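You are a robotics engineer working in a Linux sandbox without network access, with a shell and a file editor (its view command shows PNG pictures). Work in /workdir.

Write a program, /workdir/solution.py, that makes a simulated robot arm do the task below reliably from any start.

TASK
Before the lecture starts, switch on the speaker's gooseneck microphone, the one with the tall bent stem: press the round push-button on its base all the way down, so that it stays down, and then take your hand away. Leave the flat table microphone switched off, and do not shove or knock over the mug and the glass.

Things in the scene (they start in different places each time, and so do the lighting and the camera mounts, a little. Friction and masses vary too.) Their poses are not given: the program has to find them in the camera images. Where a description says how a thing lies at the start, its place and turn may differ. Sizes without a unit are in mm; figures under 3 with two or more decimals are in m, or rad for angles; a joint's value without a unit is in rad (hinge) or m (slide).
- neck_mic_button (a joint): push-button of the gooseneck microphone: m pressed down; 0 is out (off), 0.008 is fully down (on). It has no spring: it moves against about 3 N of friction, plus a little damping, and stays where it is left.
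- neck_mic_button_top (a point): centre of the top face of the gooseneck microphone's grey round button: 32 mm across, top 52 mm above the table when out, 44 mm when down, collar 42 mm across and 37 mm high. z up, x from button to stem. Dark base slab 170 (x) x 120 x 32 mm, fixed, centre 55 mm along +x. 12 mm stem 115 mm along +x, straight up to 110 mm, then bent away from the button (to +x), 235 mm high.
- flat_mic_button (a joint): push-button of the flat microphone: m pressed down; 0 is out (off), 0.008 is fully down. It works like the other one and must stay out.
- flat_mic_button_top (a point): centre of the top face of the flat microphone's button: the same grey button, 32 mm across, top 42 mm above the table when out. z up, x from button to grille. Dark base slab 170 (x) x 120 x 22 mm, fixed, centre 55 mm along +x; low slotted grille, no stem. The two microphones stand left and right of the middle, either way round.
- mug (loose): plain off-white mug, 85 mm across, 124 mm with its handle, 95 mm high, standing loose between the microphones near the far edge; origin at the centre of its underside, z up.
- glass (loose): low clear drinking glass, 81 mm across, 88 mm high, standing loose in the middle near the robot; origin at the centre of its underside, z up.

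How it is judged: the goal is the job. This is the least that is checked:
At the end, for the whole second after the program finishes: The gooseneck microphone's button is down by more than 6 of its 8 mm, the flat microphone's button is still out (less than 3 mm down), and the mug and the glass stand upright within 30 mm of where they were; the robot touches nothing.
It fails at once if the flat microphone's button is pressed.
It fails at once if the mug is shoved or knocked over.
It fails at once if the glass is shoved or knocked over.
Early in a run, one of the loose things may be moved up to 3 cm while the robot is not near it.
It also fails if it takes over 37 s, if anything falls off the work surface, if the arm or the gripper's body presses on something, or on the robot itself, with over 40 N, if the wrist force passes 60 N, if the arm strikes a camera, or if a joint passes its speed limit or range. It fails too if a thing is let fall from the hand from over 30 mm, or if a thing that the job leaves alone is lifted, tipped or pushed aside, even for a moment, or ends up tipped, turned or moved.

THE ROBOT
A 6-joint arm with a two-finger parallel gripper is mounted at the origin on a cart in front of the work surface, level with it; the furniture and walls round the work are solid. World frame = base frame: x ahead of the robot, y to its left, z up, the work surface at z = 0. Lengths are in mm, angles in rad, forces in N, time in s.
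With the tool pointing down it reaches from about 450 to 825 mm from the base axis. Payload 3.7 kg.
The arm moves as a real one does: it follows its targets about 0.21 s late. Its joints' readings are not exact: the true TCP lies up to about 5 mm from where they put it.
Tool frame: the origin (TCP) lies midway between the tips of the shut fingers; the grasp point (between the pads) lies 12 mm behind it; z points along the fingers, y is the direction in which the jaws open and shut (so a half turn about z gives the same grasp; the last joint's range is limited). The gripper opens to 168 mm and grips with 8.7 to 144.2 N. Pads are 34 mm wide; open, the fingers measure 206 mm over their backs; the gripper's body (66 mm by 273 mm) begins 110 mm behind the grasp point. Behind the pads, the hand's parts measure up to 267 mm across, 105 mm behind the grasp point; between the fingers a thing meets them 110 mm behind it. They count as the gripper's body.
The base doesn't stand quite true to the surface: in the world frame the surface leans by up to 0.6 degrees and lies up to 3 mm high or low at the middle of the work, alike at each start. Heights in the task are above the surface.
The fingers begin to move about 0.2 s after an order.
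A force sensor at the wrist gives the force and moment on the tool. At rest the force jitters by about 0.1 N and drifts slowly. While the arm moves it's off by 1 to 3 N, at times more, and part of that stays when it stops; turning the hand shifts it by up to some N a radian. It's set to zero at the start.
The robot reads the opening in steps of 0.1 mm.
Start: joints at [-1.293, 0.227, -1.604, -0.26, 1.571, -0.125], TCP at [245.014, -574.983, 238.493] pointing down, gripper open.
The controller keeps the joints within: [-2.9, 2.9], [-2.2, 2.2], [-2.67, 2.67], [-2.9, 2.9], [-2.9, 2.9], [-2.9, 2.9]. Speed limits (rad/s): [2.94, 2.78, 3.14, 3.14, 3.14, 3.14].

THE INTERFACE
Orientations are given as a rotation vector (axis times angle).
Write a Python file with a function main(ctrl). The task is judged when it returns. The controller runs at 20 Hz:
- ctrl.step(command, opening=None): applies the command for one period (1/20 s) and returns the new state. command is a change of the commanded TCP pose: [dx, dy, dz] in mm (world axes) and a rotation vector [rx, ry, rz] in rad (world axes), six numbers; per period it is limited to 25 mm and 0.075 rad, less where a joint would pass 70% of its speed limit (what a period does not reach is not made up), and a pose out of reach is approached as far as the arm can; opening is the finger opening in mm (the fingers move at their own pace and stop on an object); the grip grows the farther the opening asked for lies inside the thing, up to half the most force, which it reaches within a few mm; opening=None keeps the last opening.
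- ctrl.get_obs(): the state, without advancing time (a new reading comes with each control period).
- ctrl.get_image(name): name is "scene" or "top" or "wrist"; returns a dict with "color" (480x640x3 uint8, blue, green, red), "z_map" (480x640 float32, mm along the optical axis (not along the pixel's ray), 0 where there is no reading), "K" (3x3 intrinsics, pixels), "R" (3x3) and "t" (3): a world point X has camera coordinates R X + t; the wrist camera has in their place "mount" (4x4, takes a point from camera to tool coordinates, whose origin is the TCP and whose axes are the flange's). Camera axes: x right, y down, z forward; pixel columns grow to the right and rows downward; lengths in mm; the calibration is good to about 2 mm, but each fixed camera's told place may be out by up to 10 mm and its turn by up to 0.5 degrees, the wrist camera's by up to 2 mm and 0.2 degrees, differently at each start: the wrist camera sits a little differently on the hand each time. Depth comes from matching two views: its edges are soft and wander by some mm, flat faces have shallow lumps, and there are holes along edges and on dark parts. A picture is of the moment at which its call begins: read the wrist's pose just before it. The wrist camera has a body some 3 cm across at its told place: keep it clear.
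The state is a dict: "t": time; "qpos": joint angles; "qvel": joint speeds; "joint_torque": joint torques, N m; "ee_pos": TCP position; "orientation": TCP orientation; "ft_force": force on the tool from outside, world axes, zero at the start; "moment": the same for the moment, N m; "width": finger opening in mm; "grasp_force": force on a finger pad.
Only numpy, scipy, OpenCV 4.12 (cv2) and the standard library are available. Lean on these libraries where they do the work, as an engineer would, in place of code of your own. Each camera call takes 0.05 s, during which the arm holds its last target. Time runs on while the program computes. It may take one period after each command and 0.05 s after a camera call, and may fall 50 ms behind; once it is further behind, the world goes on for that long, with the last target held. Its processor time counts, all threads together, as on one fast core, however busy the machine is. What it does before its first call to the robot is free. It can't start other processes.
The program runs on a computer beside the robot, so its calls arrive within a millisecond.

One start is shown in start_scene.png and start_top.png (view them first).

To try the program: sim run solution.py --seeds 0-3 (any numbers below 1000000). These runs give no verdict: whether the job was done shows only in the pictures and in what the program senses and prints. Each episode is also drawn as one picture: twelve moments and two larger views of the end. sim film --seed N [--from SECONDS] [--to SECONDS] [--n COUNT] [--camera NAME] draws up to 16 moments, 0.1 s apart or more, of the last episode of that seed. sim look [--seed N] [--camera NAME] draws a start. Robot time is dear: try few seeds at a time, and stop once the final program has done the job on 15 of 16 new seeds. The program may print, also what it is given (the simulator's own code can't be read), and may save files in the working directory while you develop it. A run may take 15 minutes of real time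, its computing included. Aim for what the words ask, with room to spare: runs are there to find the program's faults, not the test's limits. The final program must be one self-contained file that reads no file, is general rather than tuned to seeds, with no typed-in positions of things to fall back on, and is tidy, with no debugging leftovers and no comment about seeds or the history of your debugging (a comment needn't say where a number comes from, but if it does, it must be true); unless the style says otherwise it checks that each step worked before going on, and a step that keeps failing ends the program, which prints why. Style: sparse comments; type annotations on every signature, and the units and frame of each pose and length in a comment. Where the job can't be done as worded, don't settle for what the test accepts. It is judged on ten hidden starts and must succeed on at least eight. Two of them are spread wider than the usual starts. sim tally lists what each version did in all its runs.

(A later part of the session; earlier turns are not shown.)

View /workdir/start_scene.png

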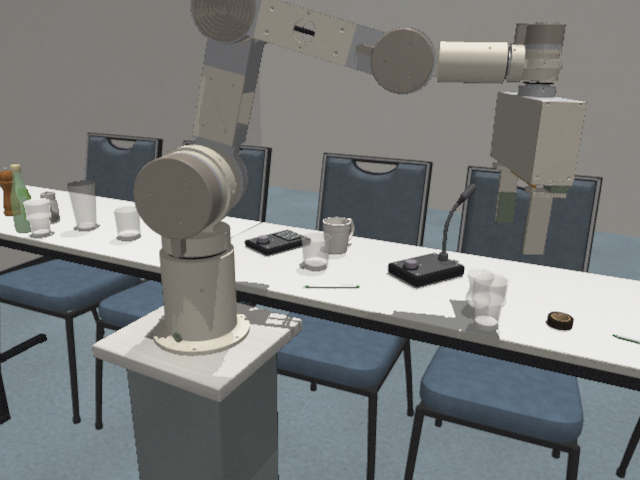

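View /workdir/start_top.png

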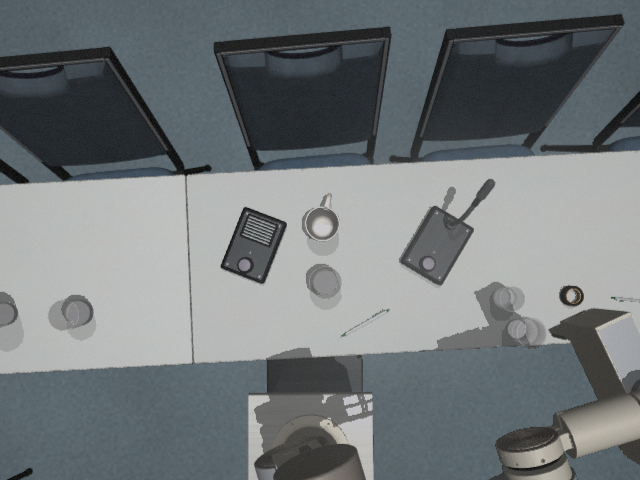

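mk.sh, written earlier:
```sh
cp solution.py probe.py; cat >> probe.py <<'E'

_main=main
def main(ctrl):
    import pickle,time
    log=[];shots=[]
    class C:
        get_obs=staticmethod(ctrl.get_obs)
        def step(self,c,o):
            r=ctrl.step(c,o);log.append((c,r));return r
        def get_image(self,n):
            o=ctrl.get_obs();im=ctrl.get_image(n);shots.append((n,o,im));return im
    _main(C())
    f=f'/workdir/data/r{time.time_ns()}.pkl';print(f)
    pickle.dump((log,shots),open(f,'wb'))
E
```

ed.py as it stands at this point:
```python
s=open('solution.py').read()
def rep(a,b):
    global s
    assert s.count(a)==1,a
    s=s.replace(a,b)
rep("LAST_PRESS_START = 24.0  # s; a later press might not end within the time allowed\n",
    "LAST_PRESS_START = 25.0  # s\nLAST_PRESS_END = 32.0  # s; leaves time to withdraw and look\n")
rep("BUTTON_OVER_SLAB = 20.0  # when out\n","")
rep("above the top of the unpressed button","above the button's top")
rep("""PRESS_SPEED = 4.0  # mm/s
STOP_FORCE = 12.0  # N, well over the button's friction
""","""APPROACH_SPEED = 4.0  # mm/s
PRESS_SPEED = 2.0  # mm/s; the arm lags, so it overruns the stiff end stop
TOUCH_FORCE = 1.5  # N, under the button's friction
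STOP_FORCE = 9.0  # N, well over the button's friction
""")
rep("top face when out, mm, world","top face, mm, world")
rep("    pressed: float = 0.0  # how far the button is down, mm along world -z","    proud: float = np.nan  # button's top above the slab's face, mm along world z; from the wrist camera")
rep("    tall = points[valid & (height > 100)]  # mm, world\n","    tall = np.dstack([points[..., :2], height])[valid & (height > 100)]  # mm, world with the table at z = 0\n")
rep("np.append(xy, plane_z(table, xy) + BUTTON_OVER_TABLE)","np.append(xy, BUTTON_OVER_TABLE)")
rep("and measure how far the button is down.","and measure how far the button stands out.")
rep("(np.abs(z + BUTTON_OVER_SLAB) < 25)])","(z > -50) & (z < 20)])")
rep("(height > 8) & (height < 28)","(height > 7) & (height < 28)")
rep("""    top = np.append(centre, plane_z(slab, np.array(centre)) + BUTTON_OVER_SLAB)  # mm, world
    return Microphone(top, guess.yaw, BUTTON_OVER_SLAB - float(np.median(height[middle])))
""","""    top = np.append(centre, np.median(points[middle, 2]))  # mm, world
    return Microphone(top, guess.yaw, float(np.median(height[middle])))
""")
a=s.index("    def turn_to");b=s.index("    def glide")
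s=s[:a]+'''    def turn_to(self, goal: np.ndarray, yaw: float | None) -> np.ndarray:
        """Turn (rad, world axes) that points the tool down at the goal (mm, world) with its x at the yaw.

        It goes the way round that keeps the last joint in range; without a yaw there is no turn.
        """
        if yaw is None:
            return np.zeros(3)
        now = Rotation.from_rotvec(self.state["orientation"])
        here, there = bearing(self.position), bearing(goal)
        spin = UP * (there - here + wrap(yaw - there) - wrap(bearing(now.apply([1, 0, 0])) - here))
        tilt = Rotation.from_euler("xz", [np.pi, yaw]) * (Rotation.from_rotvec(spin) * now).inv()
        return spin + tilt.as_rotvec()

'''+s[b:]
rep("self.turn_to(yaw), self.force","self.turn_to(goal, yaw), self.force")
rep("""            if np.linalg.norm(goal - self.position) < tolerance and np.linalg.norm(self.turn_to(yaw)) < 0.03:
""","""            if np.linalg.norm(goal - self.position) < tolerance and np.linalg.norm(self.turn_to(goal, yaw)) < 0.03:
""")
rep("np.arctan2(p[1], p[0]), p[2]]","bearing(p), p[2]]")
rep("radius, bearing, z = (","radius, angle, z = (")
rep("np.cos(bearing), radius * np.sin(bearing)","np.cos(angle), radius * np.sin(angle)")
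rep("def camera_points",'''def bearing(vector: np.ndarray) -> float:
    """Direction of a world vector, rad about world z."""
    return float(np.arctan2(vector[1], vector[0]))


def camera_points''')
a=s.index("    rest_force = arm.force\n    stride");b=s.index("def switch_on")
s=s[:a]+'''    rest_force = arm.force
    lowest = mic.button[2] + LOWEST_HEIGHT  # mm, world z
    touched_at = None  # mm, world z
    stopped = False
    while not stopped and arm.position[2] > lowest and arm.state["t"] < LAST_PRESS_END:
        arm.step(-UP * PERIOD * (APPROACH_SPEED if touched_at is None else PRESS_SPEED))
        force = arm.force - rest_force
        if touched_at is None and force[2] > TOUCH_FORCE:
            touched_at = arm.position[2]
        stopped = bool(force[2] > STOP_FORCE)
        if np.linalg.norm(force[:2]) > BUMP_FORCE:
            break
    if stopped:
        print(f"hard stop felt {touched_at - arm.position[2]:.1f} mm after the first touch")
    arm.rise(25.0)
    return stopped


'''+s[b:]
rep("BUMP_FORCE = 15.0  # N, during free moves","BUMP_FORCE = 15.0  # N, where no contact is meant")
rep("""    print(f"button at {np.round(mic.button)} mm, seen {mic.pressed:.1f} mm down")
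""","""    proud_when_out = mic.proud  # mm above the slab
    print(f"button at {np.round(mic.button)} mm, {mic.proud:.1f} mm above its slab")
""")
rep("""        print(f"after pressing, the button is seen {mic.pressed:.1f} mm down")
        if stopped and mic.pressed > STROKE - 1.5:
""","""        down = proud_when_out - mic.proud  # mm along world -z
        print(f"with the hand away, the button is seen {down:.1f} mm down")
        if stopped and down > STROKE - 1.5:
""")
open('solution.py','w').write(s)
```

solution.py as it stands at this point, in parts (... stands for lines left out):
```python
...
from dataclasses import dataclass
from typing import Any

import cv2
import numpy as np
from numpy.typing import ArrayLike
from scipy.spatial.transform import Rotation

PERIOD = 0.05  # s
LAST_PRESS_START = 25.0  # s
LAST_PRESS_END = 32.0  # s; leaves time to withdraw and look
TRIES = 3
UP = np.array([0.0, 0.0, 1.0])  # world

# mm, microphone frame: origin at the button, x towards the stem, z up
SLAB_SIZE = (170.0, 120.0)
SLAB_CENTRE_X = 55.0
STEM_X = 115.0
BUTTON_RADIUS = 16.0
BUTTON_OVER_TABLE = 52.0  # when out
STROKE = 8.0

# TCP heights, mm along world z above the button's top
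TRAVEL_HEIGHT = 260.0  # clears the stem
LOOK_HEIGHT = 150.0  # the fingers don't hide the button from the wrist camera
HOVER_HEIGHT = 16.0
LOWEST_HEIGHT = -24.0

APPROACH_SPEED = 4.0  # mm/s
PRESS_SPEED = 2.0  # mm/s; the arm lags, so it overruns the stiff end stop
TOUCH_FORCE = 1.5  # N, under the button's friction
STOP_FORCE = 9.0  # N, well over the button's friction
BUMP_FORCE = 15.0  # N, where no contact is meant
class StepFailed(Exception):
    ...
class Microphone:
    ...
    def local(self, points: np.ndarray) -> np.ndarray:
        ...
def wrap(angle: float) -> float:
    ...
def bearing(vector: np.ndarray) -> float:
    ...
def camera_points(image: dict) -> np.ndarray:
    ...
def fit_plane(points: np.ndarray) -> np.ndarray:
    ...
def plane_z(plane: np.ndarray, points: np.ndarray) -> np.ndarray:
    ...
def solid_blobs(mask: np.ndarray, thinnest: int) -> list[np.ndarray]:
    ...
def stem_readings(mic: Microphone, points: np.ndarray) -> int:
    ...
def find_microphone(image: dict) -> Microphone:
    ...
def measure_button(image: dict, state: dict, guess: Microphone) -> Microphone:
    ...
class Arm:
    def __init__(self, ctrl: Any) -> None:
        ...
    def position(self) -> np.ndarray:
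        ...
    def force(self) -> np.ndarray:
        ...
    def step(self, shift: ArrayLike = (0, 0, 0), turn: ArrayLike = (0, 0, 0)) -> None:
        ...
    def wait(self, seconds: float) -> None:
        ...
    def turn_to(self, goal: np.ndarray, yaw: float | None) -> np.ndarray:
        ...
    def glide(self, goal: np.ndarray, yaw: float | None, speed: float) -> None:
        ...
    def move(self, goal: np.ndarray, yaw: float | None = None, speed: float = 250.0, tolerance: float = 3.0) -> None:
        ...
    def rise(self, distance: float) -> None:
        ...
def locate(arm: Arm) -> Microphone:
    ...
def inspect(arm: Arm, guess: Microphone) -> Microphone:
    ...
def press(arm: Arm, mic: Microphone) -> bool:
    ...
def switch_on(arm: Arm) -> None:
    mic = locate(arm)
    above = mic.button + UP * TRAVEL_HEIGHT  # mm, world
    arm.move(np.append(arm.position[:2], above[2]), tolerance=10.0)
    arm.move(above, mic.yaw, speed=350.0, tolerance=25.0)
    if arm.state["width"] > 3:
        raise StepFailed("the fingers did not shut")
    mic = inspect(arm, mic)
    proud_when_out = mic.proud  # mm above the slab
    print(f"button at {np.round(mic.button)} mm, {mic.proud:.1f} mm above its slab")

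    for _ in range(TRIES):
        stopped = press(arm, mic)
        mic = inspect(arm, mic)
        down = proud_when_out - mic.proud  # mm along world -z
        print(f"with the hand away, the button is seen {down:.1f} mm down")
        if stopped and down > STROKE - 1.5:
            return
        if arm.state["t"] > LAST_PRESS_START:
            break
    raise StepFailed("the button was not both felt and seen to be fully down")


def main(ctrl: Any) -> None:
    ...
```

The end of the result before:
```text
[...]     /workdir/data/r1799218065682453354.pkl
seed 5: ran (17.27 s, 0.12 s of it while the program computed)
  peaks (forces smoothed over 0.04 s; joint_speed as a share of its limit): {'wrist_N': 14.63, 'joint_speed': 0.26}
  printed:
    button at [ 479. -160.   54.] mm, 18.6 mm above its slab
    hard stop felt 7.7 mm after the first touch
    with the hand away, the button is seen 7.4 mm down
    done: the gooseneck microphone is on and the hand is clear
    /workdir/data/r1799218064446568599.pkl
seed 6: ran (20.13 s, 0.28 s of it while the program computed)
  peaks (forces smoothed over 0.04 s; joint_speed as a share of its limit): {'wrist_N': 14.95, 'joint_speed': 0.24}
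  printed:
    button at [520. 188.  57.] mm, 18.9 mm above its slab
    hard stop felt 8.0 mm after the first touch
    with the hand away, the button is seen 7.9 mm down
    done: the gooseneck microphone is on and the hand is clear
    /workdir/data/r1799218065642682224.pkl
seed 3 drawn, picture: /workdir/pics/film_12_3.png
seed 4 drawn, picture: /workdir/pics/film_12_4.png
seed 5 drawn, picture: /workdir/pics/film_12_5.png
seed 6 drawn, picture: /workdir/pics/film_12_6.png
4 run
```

```bash
cd /workdir; cat > f2.py <<'E'
import pickle,glob,numpy as np,cv2,solution as s
from scipy.spatial.transform import Rotation as R
np.set_printoptions(precision=2,suppress=True,linewidth=200)
rows=[]
for f in sorted(glob.glob('data/r*.pkl'))[-4:]:
    log,shots=pickle.load(open(f,'rb'));print(f)
    i=[k for k,(c,r) in enumerate(log) if abs(c[2]+0.1)<1e-9 and c[0]==0]
    print(np.array([[log[k][1]['ee_pos'][2],log[k][1]['ft_force'][2]] for k in list(range(i[0]-6,i[0]+2))+list(range(i[-1]-8,i[-1]+5))]).T)
    m=s.find_microphone(shots[0][2]);row=[]
    for n,o,im in shots[1:]:
        m=s.measure_button(im,o,m)
        M=im['mount'];P=s.camera_points(im)@M[:3,:3].T+M[:3,3]
        P=P@R.from_rotvec(o['orientation']).as_matrix().T+o['ee_pos']
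        h=cv2.applyColorMap(np.clip((P[...,2]-m.button[2]+m.proud+4)*9,0,255).astype('u1'),cv2.COLORMAP_TURBO);h[im['z_map']==0]=0
        row+=[cv2.resize(x[120:290,250:420],None,fx=2.5,fy=2.5,interpolation=0) for x in(im['color'],h)];print(m)
    rows.append(np.hstack(row))
cv2.imwrite('m.png',np.vstack(rows))
E
python3 f2.py
```

View /workdir/m.png

View /workdir/pics/film_12_4.png

```text
data/r1799218063590808548.pkl
[[59.33 59.13 58.93 58.73 58.53 58.38 58.21 58.05 51.47 51.37 51.27 51.17 51.07 51.01 50.96 50.93 50.89 50.85 50.84 50.94 51.14]
 [-0.15 -0.2  -0.01 -0.21 -0.01  2.96  2.55  2.61  2.36  2.48  2.61  2.79  2.75  5.1   6.87  8.36  9.82 11.29 11.57  4.83 -0.83]]
Microphone(button=array([ 553.13, -291.2 ,   58.13]), yaw=-0.10343011936178925, proud=18.01794296768543)
Microphone(button=array([ 553.4 , -290.88,   50.64]), yaw=-0.10343011936178925, proud=10.491718156465609)
data/r1799218064446568599.pkl
[[58.18 57.98 57.78 57.58 57.38 57.2  57.04 56.86 50.11 50.01 49.91 49.81 49.71 49.63 49.57 49.52 49.47 49.42 49.41 49.55 49.75]
 [ 0.39  0.19  0.25  0.3   0.19  2.37  2.95  2.96  2.74  2.71  2.83  2.86  2.95  4.77  7.19  9.04 10.93 13.05 13.35  4.88 -0.57]]
Microphone(button=array([ 479.15, -160.04,   54.35]), yaw=-0.20070673870884015, proud=18.580906615414598)
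Microphone(button=array([ 479.23, -158.97,   46.96]), yaw=-0.20070673870884015, proud=11.136708843147623)
data/r1799218065642682224.pkl
[[55.95 55.75 55.55 55.35 55.15 54.98 54.8  54.63 47.66 47.56 47.46 47.36 47.26 47.17 47.1  47.05 47.01 46.97 46.97 47.09 47.28]
 [ 0.24  0.22  0.33  0.22  0.35  2.85  3.03  3.05  3.06  2.99  3.13  2.91  2.86  3.72  6.51  9.04 11.18 13.01 13.2   3.36 -0.94]]
Microphone(button=array([520.16, 188.11,  56.62]), yaw=-0.22165236752425876, proud=18.893992917214376)
Microphone(button=array([520.68, 187.69,  48.72]), yaw=-0.22165236752425876, proud=10.952132649636638)
data/r1799218065682453354.pkl
[[55.04 54.84 54.64 54.44 54.24 54.08 53.9  53.74 47.55 47.45 47.35 47.25 47.15 47.05 46.98 46.93 46.89 46.85 46.84 46.95 47.16]
 [ 0.1   0.11  0.21  0.26  0.14  3.09  3.06  2.94  2.82  2.74  2.76  2.88  2.93  2.96  5.08  7.25  9.21 11.01 11.18  3.1  -0.3 ]]
Microphone(button=array([550.78, 227.08,  52.57]), yaw=0.06897874761479184, proud=18.05521520993446)
Microphone(button=array([550.71, 225.62,  45.9 ]), yaw=0.06897874761479184, proud=11.363698399729973)
```

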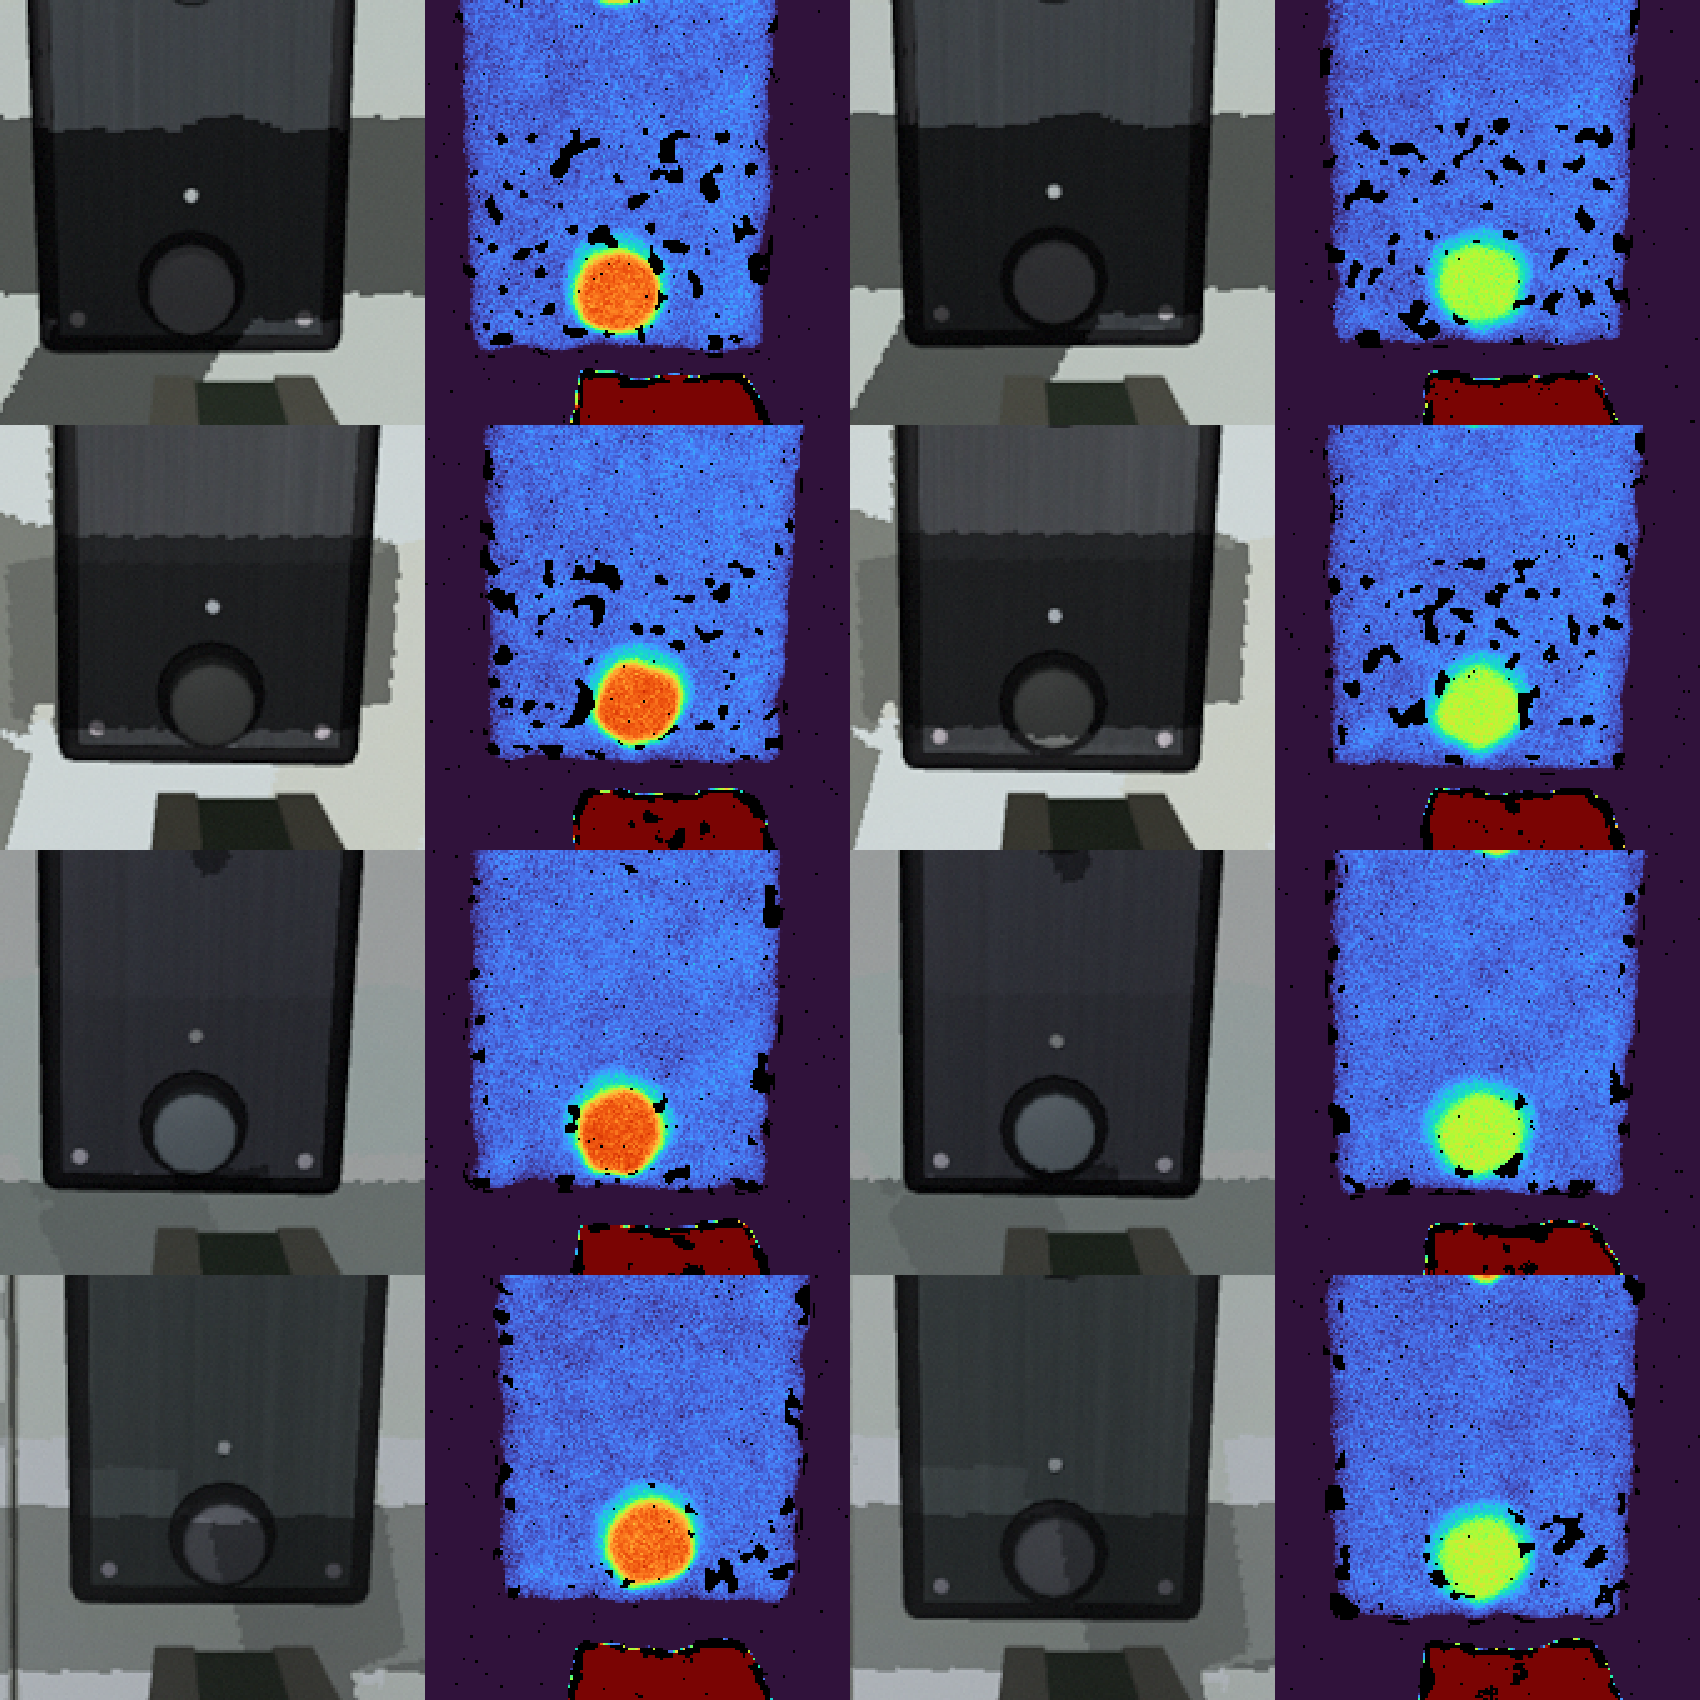

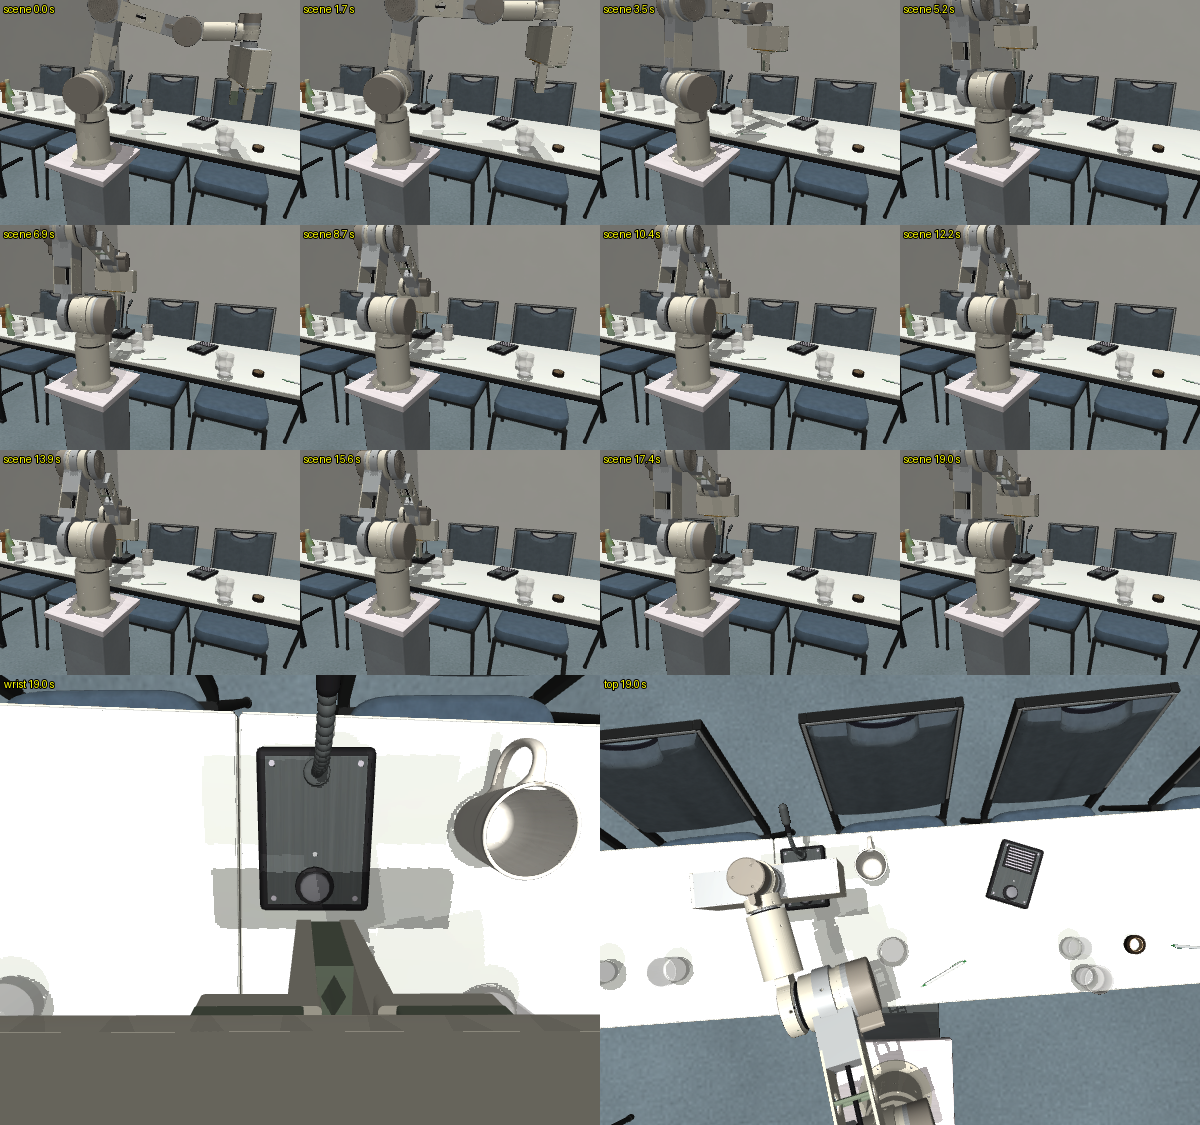

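```bash
cd /workdir; cat > ed.py <<'E'
s=open('solution.py').read()
def rep(a,b):
    global s
    assert s.count(a)==1,a
    s=s.replace(a,b)
rep("STROKE = 8.0\n","DOWN_OVER_SLAB = 12.0  # a button that is fully down stands no higher than this\n")
rep("LAST_PRESS_END = 32.0","LAST_PRESS_END = 31.0")
rep("LAST_PRESS_START = 25.0","LAST_PRESS_START = 24.0")
rep("    proud_when_out = mic.proud  # mm above the slab\n","")
rep("""        down = proud_when_out - mic.proud  # mm along world -z
        print(f"with the hand away, the button is seen {down:.1f} mm down")
        if stopped and down > STROKE - 1.5:
""","""        print(f"with the hand away, the button stands {mic.proud:.1f} mm above its slab")
        if stopped and mic.proud <= DOWN_OVER_SLAB:
""")
open('solution.py','w').write(s)
E
python3 ed.py && sim run solution.py --seeds 100-107
```

```text
seed 100: ran (19.67 s, 0.23 s of it while the program computed)
  peaks (forces smoothed over 0.04 s; joint_speed as a share of its limit): {'wrist_N': 14.76, 'joint_speed': 0.22}
  printed:
    button at [525. 271.  54.] mm, 18.4 mm above its slab
    hard stop felt 7.6 mm after the first touch
    with the hand away, the button stands 10.8 mm above its slab
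    done: the gooseneck microphone is on and the hand is clear
seed 101: ran (18.52 s, 0.12 s of it while the program computed)
  peaks (forces smoothed over 0.04 s; joint_speed as a share of its limit): {'wrist_N': 12.41, 'joint_speed': 0.23}
  printed:
    button at [ 542. -143.   59.] mm, 18.5 mm above its slab
    hard stop felt 7.8 mm after the first touch
    with the hand away, the button stands 10.7 mm above its slab
    done: the gooseneck microphone is on and the hand is clear
seed 102: ran (19.81 s, 0.26 s of it while the program computed)
  peaks (forces smoothed over 0.04 s; joint_speed as a share of its limit): {'wrist_N': 15.95, 'joint_speed': 0.29}
  printed:
    button at [369. 309.  53.] mm, 18.8 mm above its slab
    hard stop felt 7.9 mm after the first touch
    with the hand away, the button stands 11.2 mm above its slab
    done: the gooseneck microphone is on and the hand is clear
seed 103: ran (17.26 s, 0.21 s of it while the program computed)
  peaks (forces smoothed over 0.04 s; joint_speed as a share of its limit): {'wrist_N': 12.38, 'joint_speed': 0.24}
  printed:
    button at [ 469. -313.   57.] mm, 18.8 mm above its slab
    hard stop felt 8.1 mm after the first touch
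    with the hand away, the button stands 10.8 mm above its slab
    done: the gooseneck microphone is on and the hand is clear
seed 104: ran (20.12 s, 0.12 s of it while the program computed)
  peaks (forces smoothed over 0.04 s; joint_speed as a share of its limit): {'wrist_N': 12.59, 'joint_speed': 0.22}
  printed:
    button at [487. 351.  54.] mm, 19.0 mm above its slab
    hard stop felt 7.7 mm after the first touch
    with the hand away, the button stands 10.7 mm above its slab
    done: the gooseneck microphone is on and the hand is clear
seed 105: ran (19.9 s, 0.3 s of it while the program computed)
  peaks (forces smoothed over 0.04 s; joint_speed as a share of its limit): {'wrist_N': 14.0, 'joint_speed': 0.24}
  printed:
    button at [476. 239.  55.] mm, 18.5 mm above its slab
    hard stop felt 7.5 mm after the first touch
    with the hand away, the button stands 10.7 mm above its slab
    done: the gooseneck microphone is on and the hand is clear
seed 106: ran (18.16 s, 0.41 s of it while the program computed)
  peaks (forces smoothed over 0.04 s; joint_speed as a share of its limit): {'wrist_N': 12.28, 'joint_speed': 0.22}
  printed:
    button at [ 536. -190.   57.] mm, 18.3 mm above its slab
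    hard stop felt 7.8 mm after the first touch
    with the hand away, the button stands 10.6 mm above its slab
    done: the gooseneck microphone is on and the hand is clear
seed 107: ran (19.25 s, 0.15 s of it while the program computed)
  peaks (forces smoothed over 0.04 s; joint_speed as a share of its limit): {'wrist_N': 15.16, 'joint_speed': 0.29}
  printed:
    button at [420. 174.  55.] mm, 18.5 mm above its slab
    hard stop felt 7.7 mm after the first touch
    with the hand away, the button stands 11.1 mm above its slab
    done: the gooseneck microphone is on and the hand is clear
seed 100 drawn, picture: /workdir/pics/film_20_100.png
seed 101 drawn, picture: /workdir/pics/film_20_101.png
seed 102 drawn, picture: /workdir/pics/film_20_102.png
seed 103 drawn, picture: /workdir/pics/film_20_103.png
seed 104 drawn, picture: /workdir/pics/film_20_104.png
seed 105 drawn, picture: /workdir/pics/film_20_105.png
seed 106 drawn, picture: /workdir/pics/film_20_106.png
seed 107 drawn, picture: /workdir/pics/film_20_107.png
8 run
```

```bash
cd /workdir; sim run solution.py --seeds 108-115 | grep -v drawn; python3 -c "
import cv2,glob,numpy as np
r=[]
for s in range(100,116):
    im=cv2.imread(glob.glob(f'pics/film_*_{s}.png')[0]); a=cv2.resize(im[:225,:300],(300,225)); r.append(cv2.resize(im[675:],(660,248)))
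r+=[r[0]*0]*2
cv2.imwrite('m.png',np.vstack([np.hstack(r[i:i+3]) for i in range(0,18,3)]))"
```

View /workdir/m.png

```bash
cd /workdir; sim film --seed 107 --from 6 --to 18 --n 8 --camera top; sim tally; cat solution.py
```

```text
seed 108: ran (18.87 s, 0.12 s of it while the program computed)
  peaks (forces smoothed over 0.04 s; joint_speed as a share of its limit): {'wrist_N': 14.14, 'joint_speed': 0.23}
  printed:
    button at [561. 155.  53.] mm, 18.7 mm above its slab
    hard stop felt 7.9 mm after the first touch
    with the hand away, the button stands 10.6 mm above its slab
    done: the gooseneck microphone is on and the hand is clear
seed 109: ran (16.95 s, 0.05 s of it while the program computed)
  peaks (forces smoothed over 0.04 s; joint_speed as a share of its limit): {'wrist_N': 12.74, 'joint_speed': 0.23}
  printed:
    button at [ 463. -351.   58.] mm, 18.9 mm above its slab
    hard stop felt 8.0 mm after the first touch
    with the hand away, the button stands 11.1 mm above its slab
    done: the gooseneck microphone is on and the hand is clear
seed 110: ran (17.57 s, 0.07 s of it while the program computed)
  peaks (forces smoothed over 0.04 s; joint_speed as a share of its limit): {'wrist_N': 13.59, 'joint_speed': 0.23}
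  printed:
    button at [ 543. -216.   56.] mm, 18.5 mm above its slab
    hard stop felt 7.4 mm after the first touch
    with the hand away, the button stands 11.0 mm above its slab
    done: the gooseneck microphone is on and the hand is clear
seed 111: ran (19.0 s, 0.05 s of it while the program computed)
  peaks (forces smoothed over 0.04 s; joint_speed as a share of its limit): {'wrist_N': 13.1, 'joint_speed': 0.23}
  printed:
    button at [542.  98.  56.] mm, 18.1 mm above its slab
    hard stop felt 7.5 mm after the first touch
    with the hand away, the button stands 11.1 mm above its slab
    done: the gooseneck microphone is on and the hand is clear
seed 112: ran (19.3 s)
  peaks (forces smoothed over 0.04 s; joint_speed as a share of its limit): {'wrist_N': 14.49, 'joint_speed': 0.31}
  printed:
    button at [374. 212.  55.] mm, 18.0 mm above its slab
    hard stop felt 7.3 mm after the first touch
    with the hand away, the button stands 11.2 mm above its slab
    done: the gooseneck microphone is on and the hand is clear
seed 113: ran (18.55 s, 0.05 s of it while the program computed)
  peaks (forces smoothed over 0.04 s; joint_speed as a share of its limit): {'wrist_N': 13.3, 'joint_speed': 0.27}
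  printed:
    button at [482. 148.  53.] mm, 18.1 mm above its slab
    hard stop felt 7.3 mm after the first touch
    with the hand away, the button stands 10.7 mm above its slab
    done: the gooseneck microphone is on and the hand is clear
seed 114: ran (17.5 s, 0.05 s of it while the program computed)
  peaks (forces smoothed over 0.04 s; joint_speed as a share of its limit): {'wrist_N': 13.35, 'joint_speed': 0.26}
  printed:
    button at [ 438. -270.   57.] mm, 18.9 mm above its slab
    hard stop felt 8.1 mm after the first touch
    with the hand away, the button stands 11.0 mm above its slab
    done: the gooseneck microphone is on and the hand is clear
seed 115: ran (16.32 s, 0.07 s of it while the program computed)
  peaks (forces smoothed over 0.04 s; joint_speed as a share of its limit): {'wrist_N': 12.32, 'joint_speed': 0.2}
  printed:
    button at [ 523. -394.   56.] mm, 18.1 mm above its slab
    hard stop felt 7.2 mm after the first touch
    with the hand away, the button stands 10.8 mm above its slab
    done: the gooseneck microphone is on and the hand is clear
8 run
```

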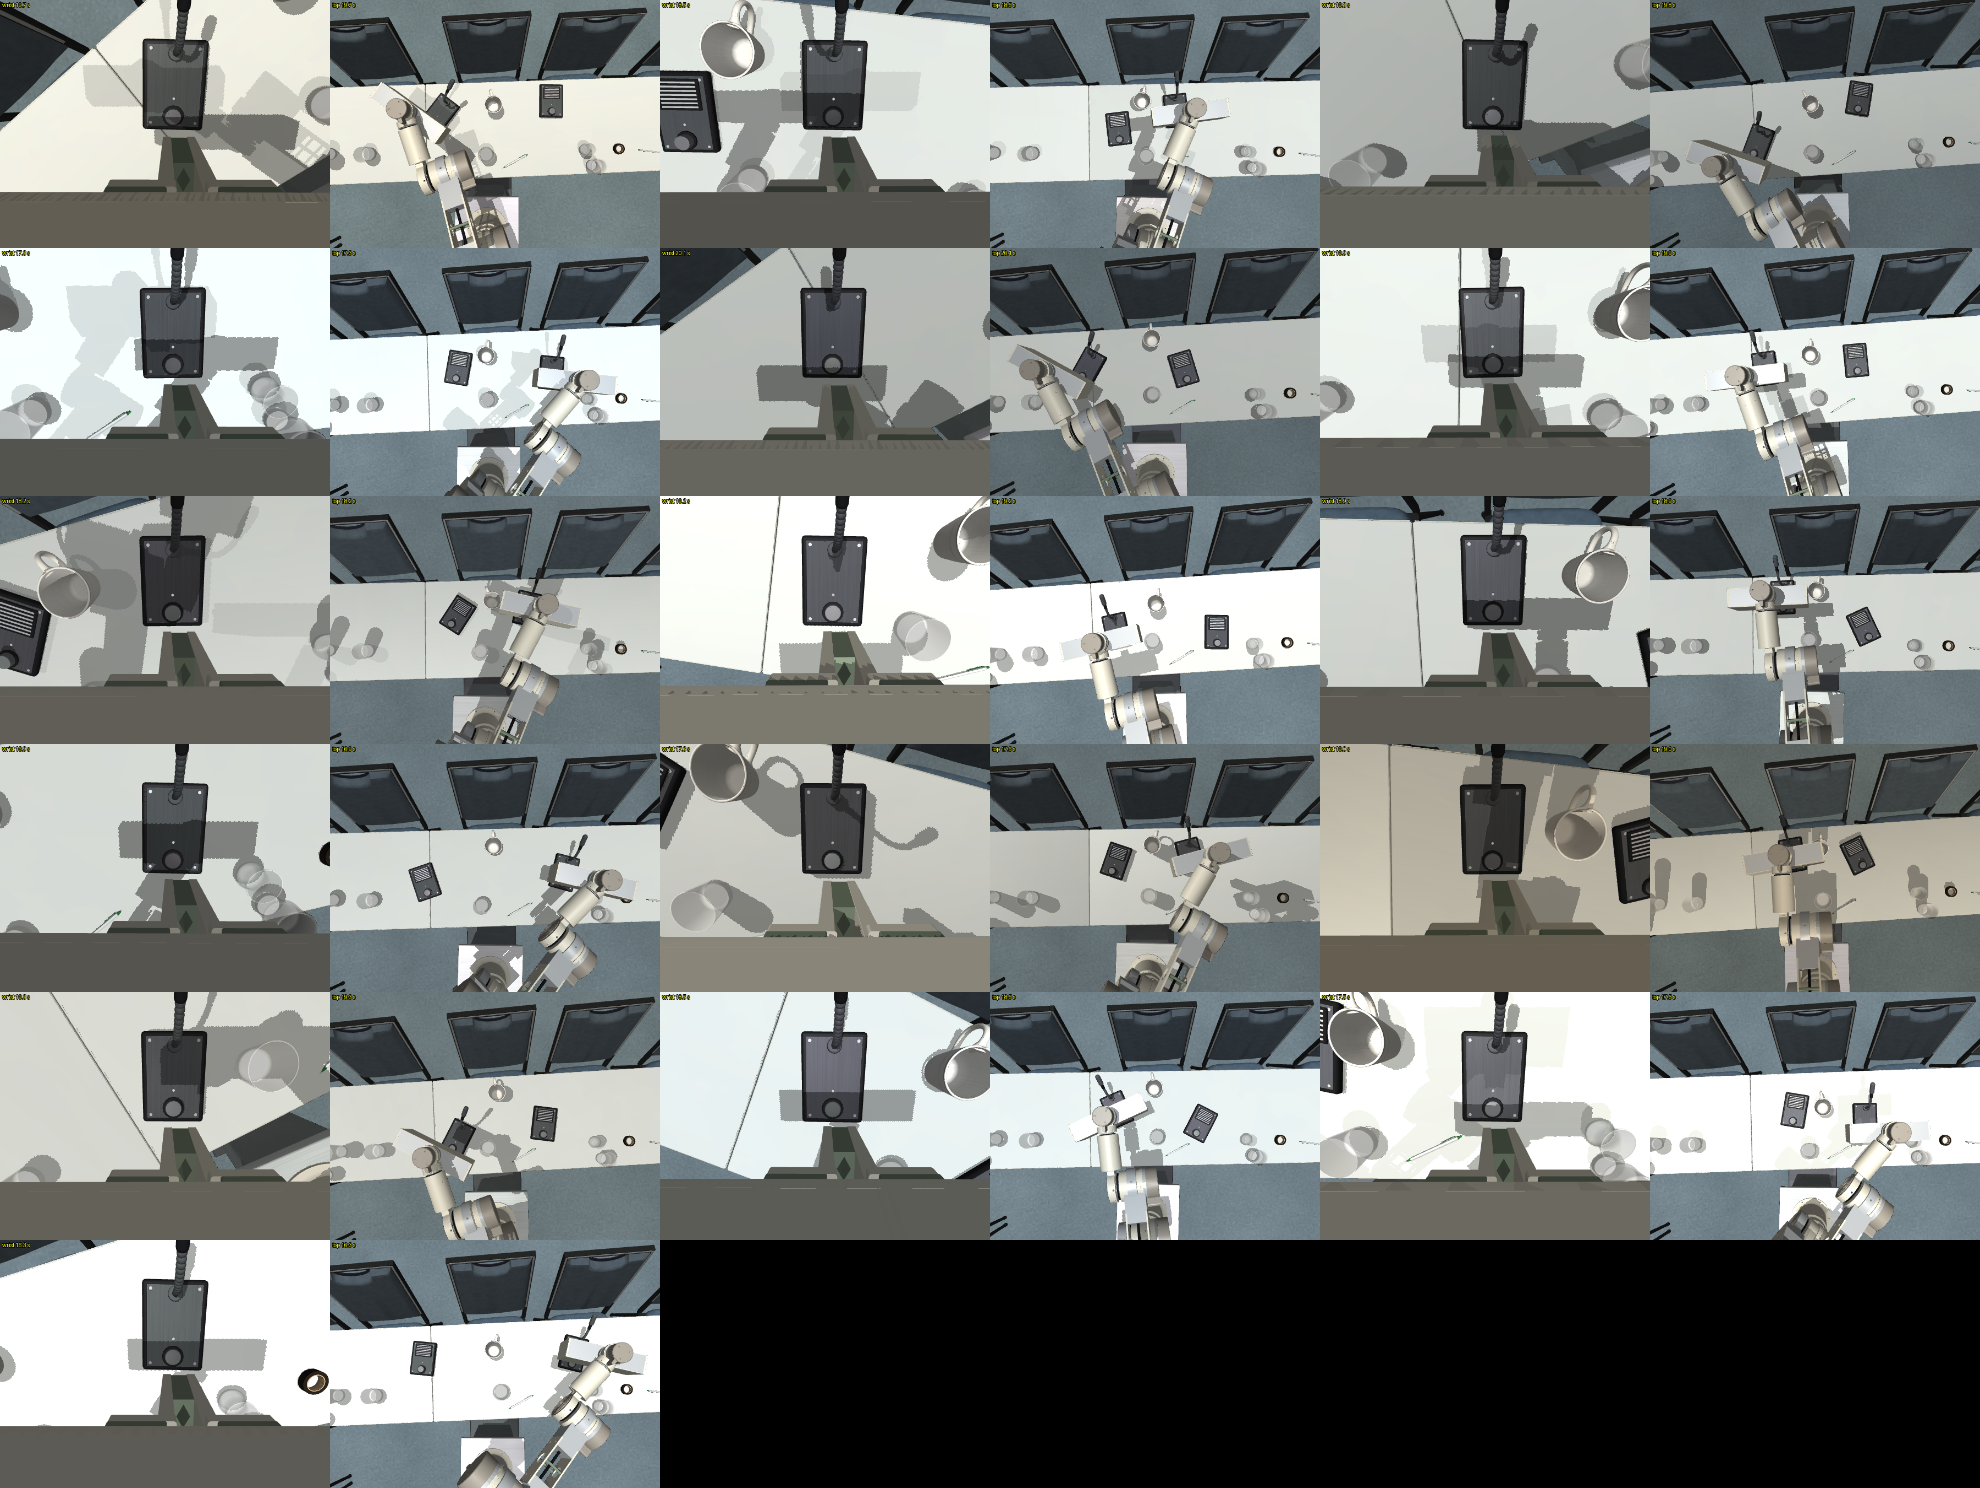

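```text
picture: /workdir/pics/part_0_107.png
version 1, grab.py: 4 runs, on seeds 1-4; peak wrist force 0 N, highest fall 0 mm, largest shift of a thing to be left alone 0 mm
version 2, probe.py: 2 runs, on seeds 1-2; peak wrist force 3 N, highest fall 0 mm, largest shift of a thing to be left alone 0 mm
version 3, probe.py: 2 runs, on seeds 1-2; peak wrist force 39 N, highest fall 0 mm, largest shift of a thing to be left alone 0 mm
version 4, probe.py: 4 runs, on seeds 3-6; peak wrist force 15 N, highest fall 0 mm, largest shift of a thing to be left alone 0 mm
version 5, solution.py as it stands: 16 runs, on seeds 100-115; peak wrist force 16 N, highest fall 0 mm, largest shift of a thing to be left alone 0 mm
"""Switch on the gooseneck microphone by pressing its button with the shut fingertips.

Lengths are in mm, angles in rad, forces in N. Poses are in the world (base) frame
unless a comment says otherwise.
"""
from dataclasses import dataclass
from typing import Any

import cv2
import numpy as np
from numpy.typing import ArrayLike
from scipy.spatial.transform import Rotation

PERIOD = 0.05  # s
LAST_PRESS_START = 24.0  # s
LAST_PRESS_END = 31.0  # s; leaves time to withdraw and look
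TRIES = 3
UP = np.array([0.0, 0.0, 1.0])  # world

# mm, microphone frame: origin at the button, x towards the stem, z up
SLAB_SIZE = (170.0, 120.0)
SLAB_CENTRE_X = 55.0
STEM_X = 115.0
BUTTON_RADIUS = 16.0
BUTTON_OVER_TABLE = 52.0  # when out
DOWN_OVER_SLAB = 12.0  # a button that is fully down stands no higher than this

# TCP heights, mm along world z above the button's top
TRAVEL_HEIGHT = 260.0  # clears the stem
LOOK_HEIGHT = 150.0  # the fingers don't hide the button from the wrist camera
HOVER_HEIGHT = 16.0
LOWEST_HEIGHT = -24.0

APPROACH_SPEED = 4.0  # mm/s
PRESS_SPEED = 2.0  # mm/s; the arm lags, so it overruns the stiff end stop
TOUCH_FORCE = 1.5  # N, under the button's friction
STOP_FORCE = 9.0  # N, well over the button's friction
BUMP_FORCE = 15.0  # N, where no contact is meant


class StepFailed(Exception):
    pass


@dataclass
class Microphone:
    button: np.ndarray  # centre of the button's top face, mm, world
    yaw: float  # direction from button to stem, rad about world z
    proud: float = np.nan  # button's top above the slab's face, mm along world z; from the wrist camera

    def local(self, points: np.ndarray) -> np.ndarray:
        """Points (mm, world) in the microphone frame (mm)."""
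        return (points - self.button) @ Rotation.from_euler("z", self.yaw).as_matrix()


def wrap(angle: float) -> float:
    return float((angle + np.pi) % (2 * np.pi) - np.pi)


def bearing(vector: np.ndarray) -> float:
    """Direction of a world vector, rad about world z."""
    return float(np.arctan2(vector[1], vector[0]))


def camera_points(image: dict) -> np.ndarray:
    """Each pixel's point, mm, camera frame."""
    rows, cols = np.indices(image["z_map"].shape)
    rays = np.dstack([cols, rows, np.ones_like(rows)]) @ np.linalg.inv(image["K"]).T
    return rays * image["z_map"][..., None]


def fit_plane(points: np.ndarray) -> np.ndarray:
    """Dominant near-level plane z = a x + b y + c of the points (mm, world), as (a, b, c)."""
    if len(points) < 200:
        raise StepFailed("too few depth readings to fit a surface")
    design = np.c_[points[:, :2], np.ones(len(points))]
    plane = np.array([0.0, 0.0, np.median(points[:, 2])])
    for band in (12.0, 8.0, 5.0, 3.0):  # mm off the plane
        near = np.abs(points[:, 2] - design @ plane) < band
        plane = np.linalg.lstsq(design[near], points[near, 2], rcond=None)[0]
    return plane


def plane_z(plane: np.ndarray, points: np.ndarray) -> np.ndarray:
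    """z of the plane under the points, mm, world."""
    return points[..., :2] @ plane[:2] + plane[2]


def solid_blobs(mask: np.ndarray, thinnest: int) -> list[np.ndarray]:
    """Masks of the blobs, with holes filled and parts under `thinnest` pixels wide cut off."""
    solid = cv2.morphologyEx(mask.astype(np.uint8), cv2.MORPH_CLOSE, np.ones((3, 3), np.uint8))
    outlines = cv2.findContours(solid, cv2.RETR_EXTERNAL, cv2.CHAIN_APPROX_SIMPLE)[0]
    cv2.drawContours(solid, outlines, -1, 1, cv2.FILLED)
    disc = cv2.getStructuringElement(cv2.MORPH_ELLIPSE, (thinnest, thinnest))
    count, labels = cv2.connectedComponents(cv2.morphologyEx(solid, cv2.MORPH_OPEN, disc))
    return [labels == label for label in range(1, count)]


def stem_readings(mic: Microphone, points: np.ndarray) -> int:
    """How many of the points (mm, world) lie where this microphone's upper stem would be."""
    x, y, z = mic.local(points).T  # mm, microphone frame
    return np.count_nonzero((x > STEM_X - 25) & (x < STEM_X + 110) & (np.abs(y) < 35) & (z > 70) & (z < 210))


def find_microphone(image: dict) -> Microphone:
    """Find the dark slab with a tall stem at one end in the top camera's image."""
    points = (camera_points(image) - image["t"]) @ image["R"]  # mm, world
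    valid = image["z_map"] > 0
    level = valid & (np.abs(points[..., 2]) < 45)
    table = fit_plane(points[level][::7])
    height = points[..., 2] - plane_z(table, points)  # mm above the table
    grey = cv2.cvtColor(image["color"], cv2.COLOR_BGR2GRAY)
    low_and_dark = valid & (height > 10) & (height < 65) & (grey < 0.7 * np.median(grey[level]))
    tall = np.dstack([points[..., :2], height])[valid & (height > 100)]  # mm, world with the table at z = 0

    candidates = []
    for blob in solid_blobs(low_and_dark, 13):
        # mm, world xy
        centre, size, degrees = cv2.minAreaRect(points[blob & low_and_dark, :2].astype(np.float32))
        if np.abs(np.sort(size)[::-1] - SLAB_SIZE).max() > 30:
            continue
        axis = np.radians(degrees + (90 if size[0] < size[1] else 0))
        for yaw in (axis, axis + np.pi):
            xy = centre - SLAB_CENTRE_X * np.array([np.cos(yaw), np.sin(yaw)])  # mm, world
            mic = Microphone(np.append(xy, BUTTON_OVER_TABLE), wrap(yaw))
            cap = height[blob & valid][np.linalg.norm(points[blob & valid, :2] - xy, axis=1) < BUTTON_RADIUS]
            if len(cap) and np.median(cap) > np.median(height[blob & valid]) + 5:
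                candidates.append(mic)
    best = max(candidates, key=lambda mic: stem_readings(mic, tall), default=None)
    if best is None or stem_readings(best, tall) < 10:
        raise StepFailed("no microphone with a tall stem in the top view")
    return best


def measure_button(image: dict, state: dict, guess: Microphone) -> Microphone:
    """Refine the guess from a wrist image, and measure how far the button stands out."""
    in_tool = camera_points(image) @ image["mount"][:3, :3].T + image["mount"][:3, 3]  # mm, tool frame
    points = in_tool @ Rotation.from_rotvec(state["orientation"]).as_matrix().T + state["ee_pos"]  # mm, world
    valid = image["z_map"] > 0
    if stem_readings(guess, points[valid]) < 50:
        raise StepFailed("the wrist camera sees no stem on this microphone")

    x, y, z = np.moveaxis(guess.local(points), -1, 0)  # mm, microphone frame
    slab = fit_plane(points[valid & (x > -10) & (x < 85) & (np.abs(y) < 42) & (z > -50) & (z < 20)])
    height = points[..., 2] - plane_z(slab, points)  # mm above the slab
    raised = valid & (np.hypot(x, y) < 55) & (height > 7) & (height < 28)
    blobs = solid_blobs(raised, 7)
    if not blobs:
        raise StepFailed("the wrist camera sees no button")
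    cap = max(blobs, key=np.count_nonzero) & raised
    face = cap & (np.abs(height - np.median(height[cap])) < 4)
    centre, radius = cv2.minEnclosingCircle(points[face, :2].astype(np.float32))  # mm, world xy
    middle = cap & (np.linalg.norm(points[..., :2] - centre, axis=-1) < 0.65 * BUTTON_RADIUS)
    if abs(radius - BUTTON_RADIUS) > 7 or np.count_nonzero(middle) < 30:
        raise StepFailed(f"what the wrist camera sees, {2 * radius:.0f} mm across, is not the button")
    top = np.append(centre, np.median(points[middle, 2]))  # mm, world
    return Microphone(top, guess.yaw, float(np.median(height[middle])))


class Arm:
    def __init__(self, ctrl: Any) -> None:
        self.ctrl = ctrl
        self.state = ctrl.get_obs()

    @property
    def position(self) -> np.ndarray:
        """TCP, mm, world."""
        return np.array(self.state["ee_pos"])

    @property
    def force(self) -> np.ndarray:
        """Force on the tool, N, world axes."""
        return np.array(self.state["ft_force"])

    def step(self, shift: ArrayLike = (0, 0, 0), turn: ArrayLike = (0, 0, 0)) -> None:
        """One period with the fingers shut; shift in mm, turn in rad, world axes."""
        self.state = self.ctrl.step(np.r_[shift, turn], 0.0)

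    def wait(self, seconds: float) -> None:
        for _ in range(round(seconds / PERIOD)):
            self.step()

    def turn_to(self, goal: np.ndarray, yaw: float | None) -> np.ndarray:
        """Turn (rad, world axes) that points the tool down at the goal (mm, world) with its x at the yaw.

        It goes the way round that keeps the last joint in range; without a yaw there is no turn.
        """
        if yaw is None:
            return np.zeros(3)
        now = Rotation.from_rotvec(self.state["orientation"])
        here, there = bearing(self.position), bearing(goal)
        spin = UP * (there - here + wrap(yaw - there) - wrap(bearing(now.apply([1, 0, 0])) - here))
        tilt = Rotation.from_euler("xz", [np.pi, yaw]) * (Rotation.from_rotvec(spin) * now).inv()
        return spin + tilt.as_rotvec()

    def glide(self, goal: np.ndarray, yaw: float | None, speed: float) -> None:
        """From rest to rest, swinging round the base to the TCP goal (mm, world) at up to speed mm/s."""
        start, turn, rest_force = self.position, self.turn_to(goal, yaw), self.force
        seconds = max(0.3, 1.5 * np.linalg.norm(goal - start) / speed, 1.5 * np.linalg.norm(turn))
        phase = np.linspace(0, 1, int(seconds / PERIOD) + 2)
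        share = phase**2 * (3 - 2 * phase)
        # radius (mm), bearing (rad) and z (mm) about the base axis
        first, last = (np.array([np.hypot(p[0], p[1]), bearing(p), p[2]]) for p in (start, goal))
        radius, angle, z = (first + np.outer(share, last - first)).T
        path = np.c_[radius * np.cos(angle), radius * np.sin(angle), z]  # mm, world
        for shift, part in zip(np.diff(path, axis=0), np.diff(share)):
            self.step(shift, part * turn)
            if np.linalg.norm(self.force - rest_force) > BUMP_FORCE:
                raise StepFailed("the hand bumped into something")
        self.wait(0.5)

    def move(self, goal: np.ndarray, yaw: float | None = None, speed: float = 250.0, tolerance: float = 3.0) -> None:
        """Move the TCP to within tolerance (mm) of the goal (mm, world)."""
        for _ in range(TRIES):
            self.glide(goal, yaw, speed)
            if np.linalg.norm(goal - self.position) < tolerance and np.linalg.norm(self.turn_to(goal, yaw)) < 0.03:
                return
        raise StepFailed(f"the hand can't reach {np.round(goal)} mm")

    def rise(self, distance: float) -> None:
        """Back straight off by the distance (mm along world z), whatever the force."""
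        for _ in range(8):
            self.step(UP * distance / 8)
        self.wait(0.5)


def locate(arm: Arm) -> Microphone:
    for _ in range(TRIES):
        try:
            return find_microphone(arm.ctrl.get_image("top"))
        except StepFailed as error:
            reason = error
            arm.wait(0.3)
    raise reason


def inspect(arm: Arm, guess: Microphone) -> Microphone:
    """Look at the button from above, from a little higher each time that this fails."""
    for attempt in range(TRIES):
        arm.move(guess.button + UP * (LOOK_HEIGHT + 30 * attempt), guess.yaw)
        state = arm.ctrl.get_obs()
        try:
            return measure_button(arm.ctrl.get_image("wrist"), state, guess)
        except StepFailed as error:
            reason = error
    raise reason


def press(arm: Arm, mic: Microphone) -> bool:
    """Push down on the button and back off; tells whether a hard stop was felt."""
    arm.move(mic.button + UP * HOVER_HEIGHT, mic.yaw, speed=150.0)
    rest_force = arm.force
    lowest = mic.button[2] + LOWEST_HEIGHT  # mm, world z
    touched_at = None  # mm, world z
    stopped = False
    while not stopped and arm.position[2] > lowest and arm.state["t"] < LAST_PRESS_END:
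        arm.step(-UP * PERIOD * (APPROACH_SPEED if touched_at is None else PRESS_SPEED))
        force = arm.force - rest_force
        if touched_at is None and force[2] > TOUCH_FORCE:
            touched_at = arm.position[2]
        stopped = bool(force[2] > STOP_FORCE)
        if np.linalg.norm(force[:2]) > BUMP_FORCE:
            break
    if stopped:
        print(f"hard stop felt {touched_at - arm.position[2]:.1f} mm after the first touch")
    arm.rise(25.0)
    return stopped


def switch_on(arm: Arm) -> None:
    mic = locate(arm)
    above = mic.button + UP * TRAVEL_HEIGHT  # mm, world
    arm.move(np.append(arm.position[:2], above[2]), tolerance=10.0)
    arm.move(above, mic.yaw, speed=350.0, tolerance=25.0)
    if arm.state["width"] > 3:
        raise StepFailed("the fingers did not shut")
    mic = inspect(arm, mic)
    print(f"button at {np.round(mic.button)} mm, {mic.proud:.1f} mm above its slab")

    for _ in range(TRIES):
        stopped = press(arm, mic)
        mic = inspect(arm, mic)
        print(f"with the hand away, the button stands {mic.proud:.1f} mm above its slab")
        if stopped and mic.proud <= DOWN_OVER_SLAB:
            return
        if arm.state["t"] > LAST_PRESS_START:
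            break
    raise StepFailed("the button was not both felt and seen to be fully down")


def main(ctrl: Any) -> None:
    arm = Arm(ctrl)
    try:
        switch_on(arm)
        print("done: the gooseneck microphone is on and the hand is clear")
    except StepFailed as error:
        arm.rise(30.0)
        print(f"failed: {error}")
```

```bash
cd /workdir; rm -rf data __pycache__ grab.py probe.py mk.sh ed.py t.py v.py v2.py f.py f2.py m.png; ls
```

```text
pics
solution.py
start_scene.png
start_top.png
```

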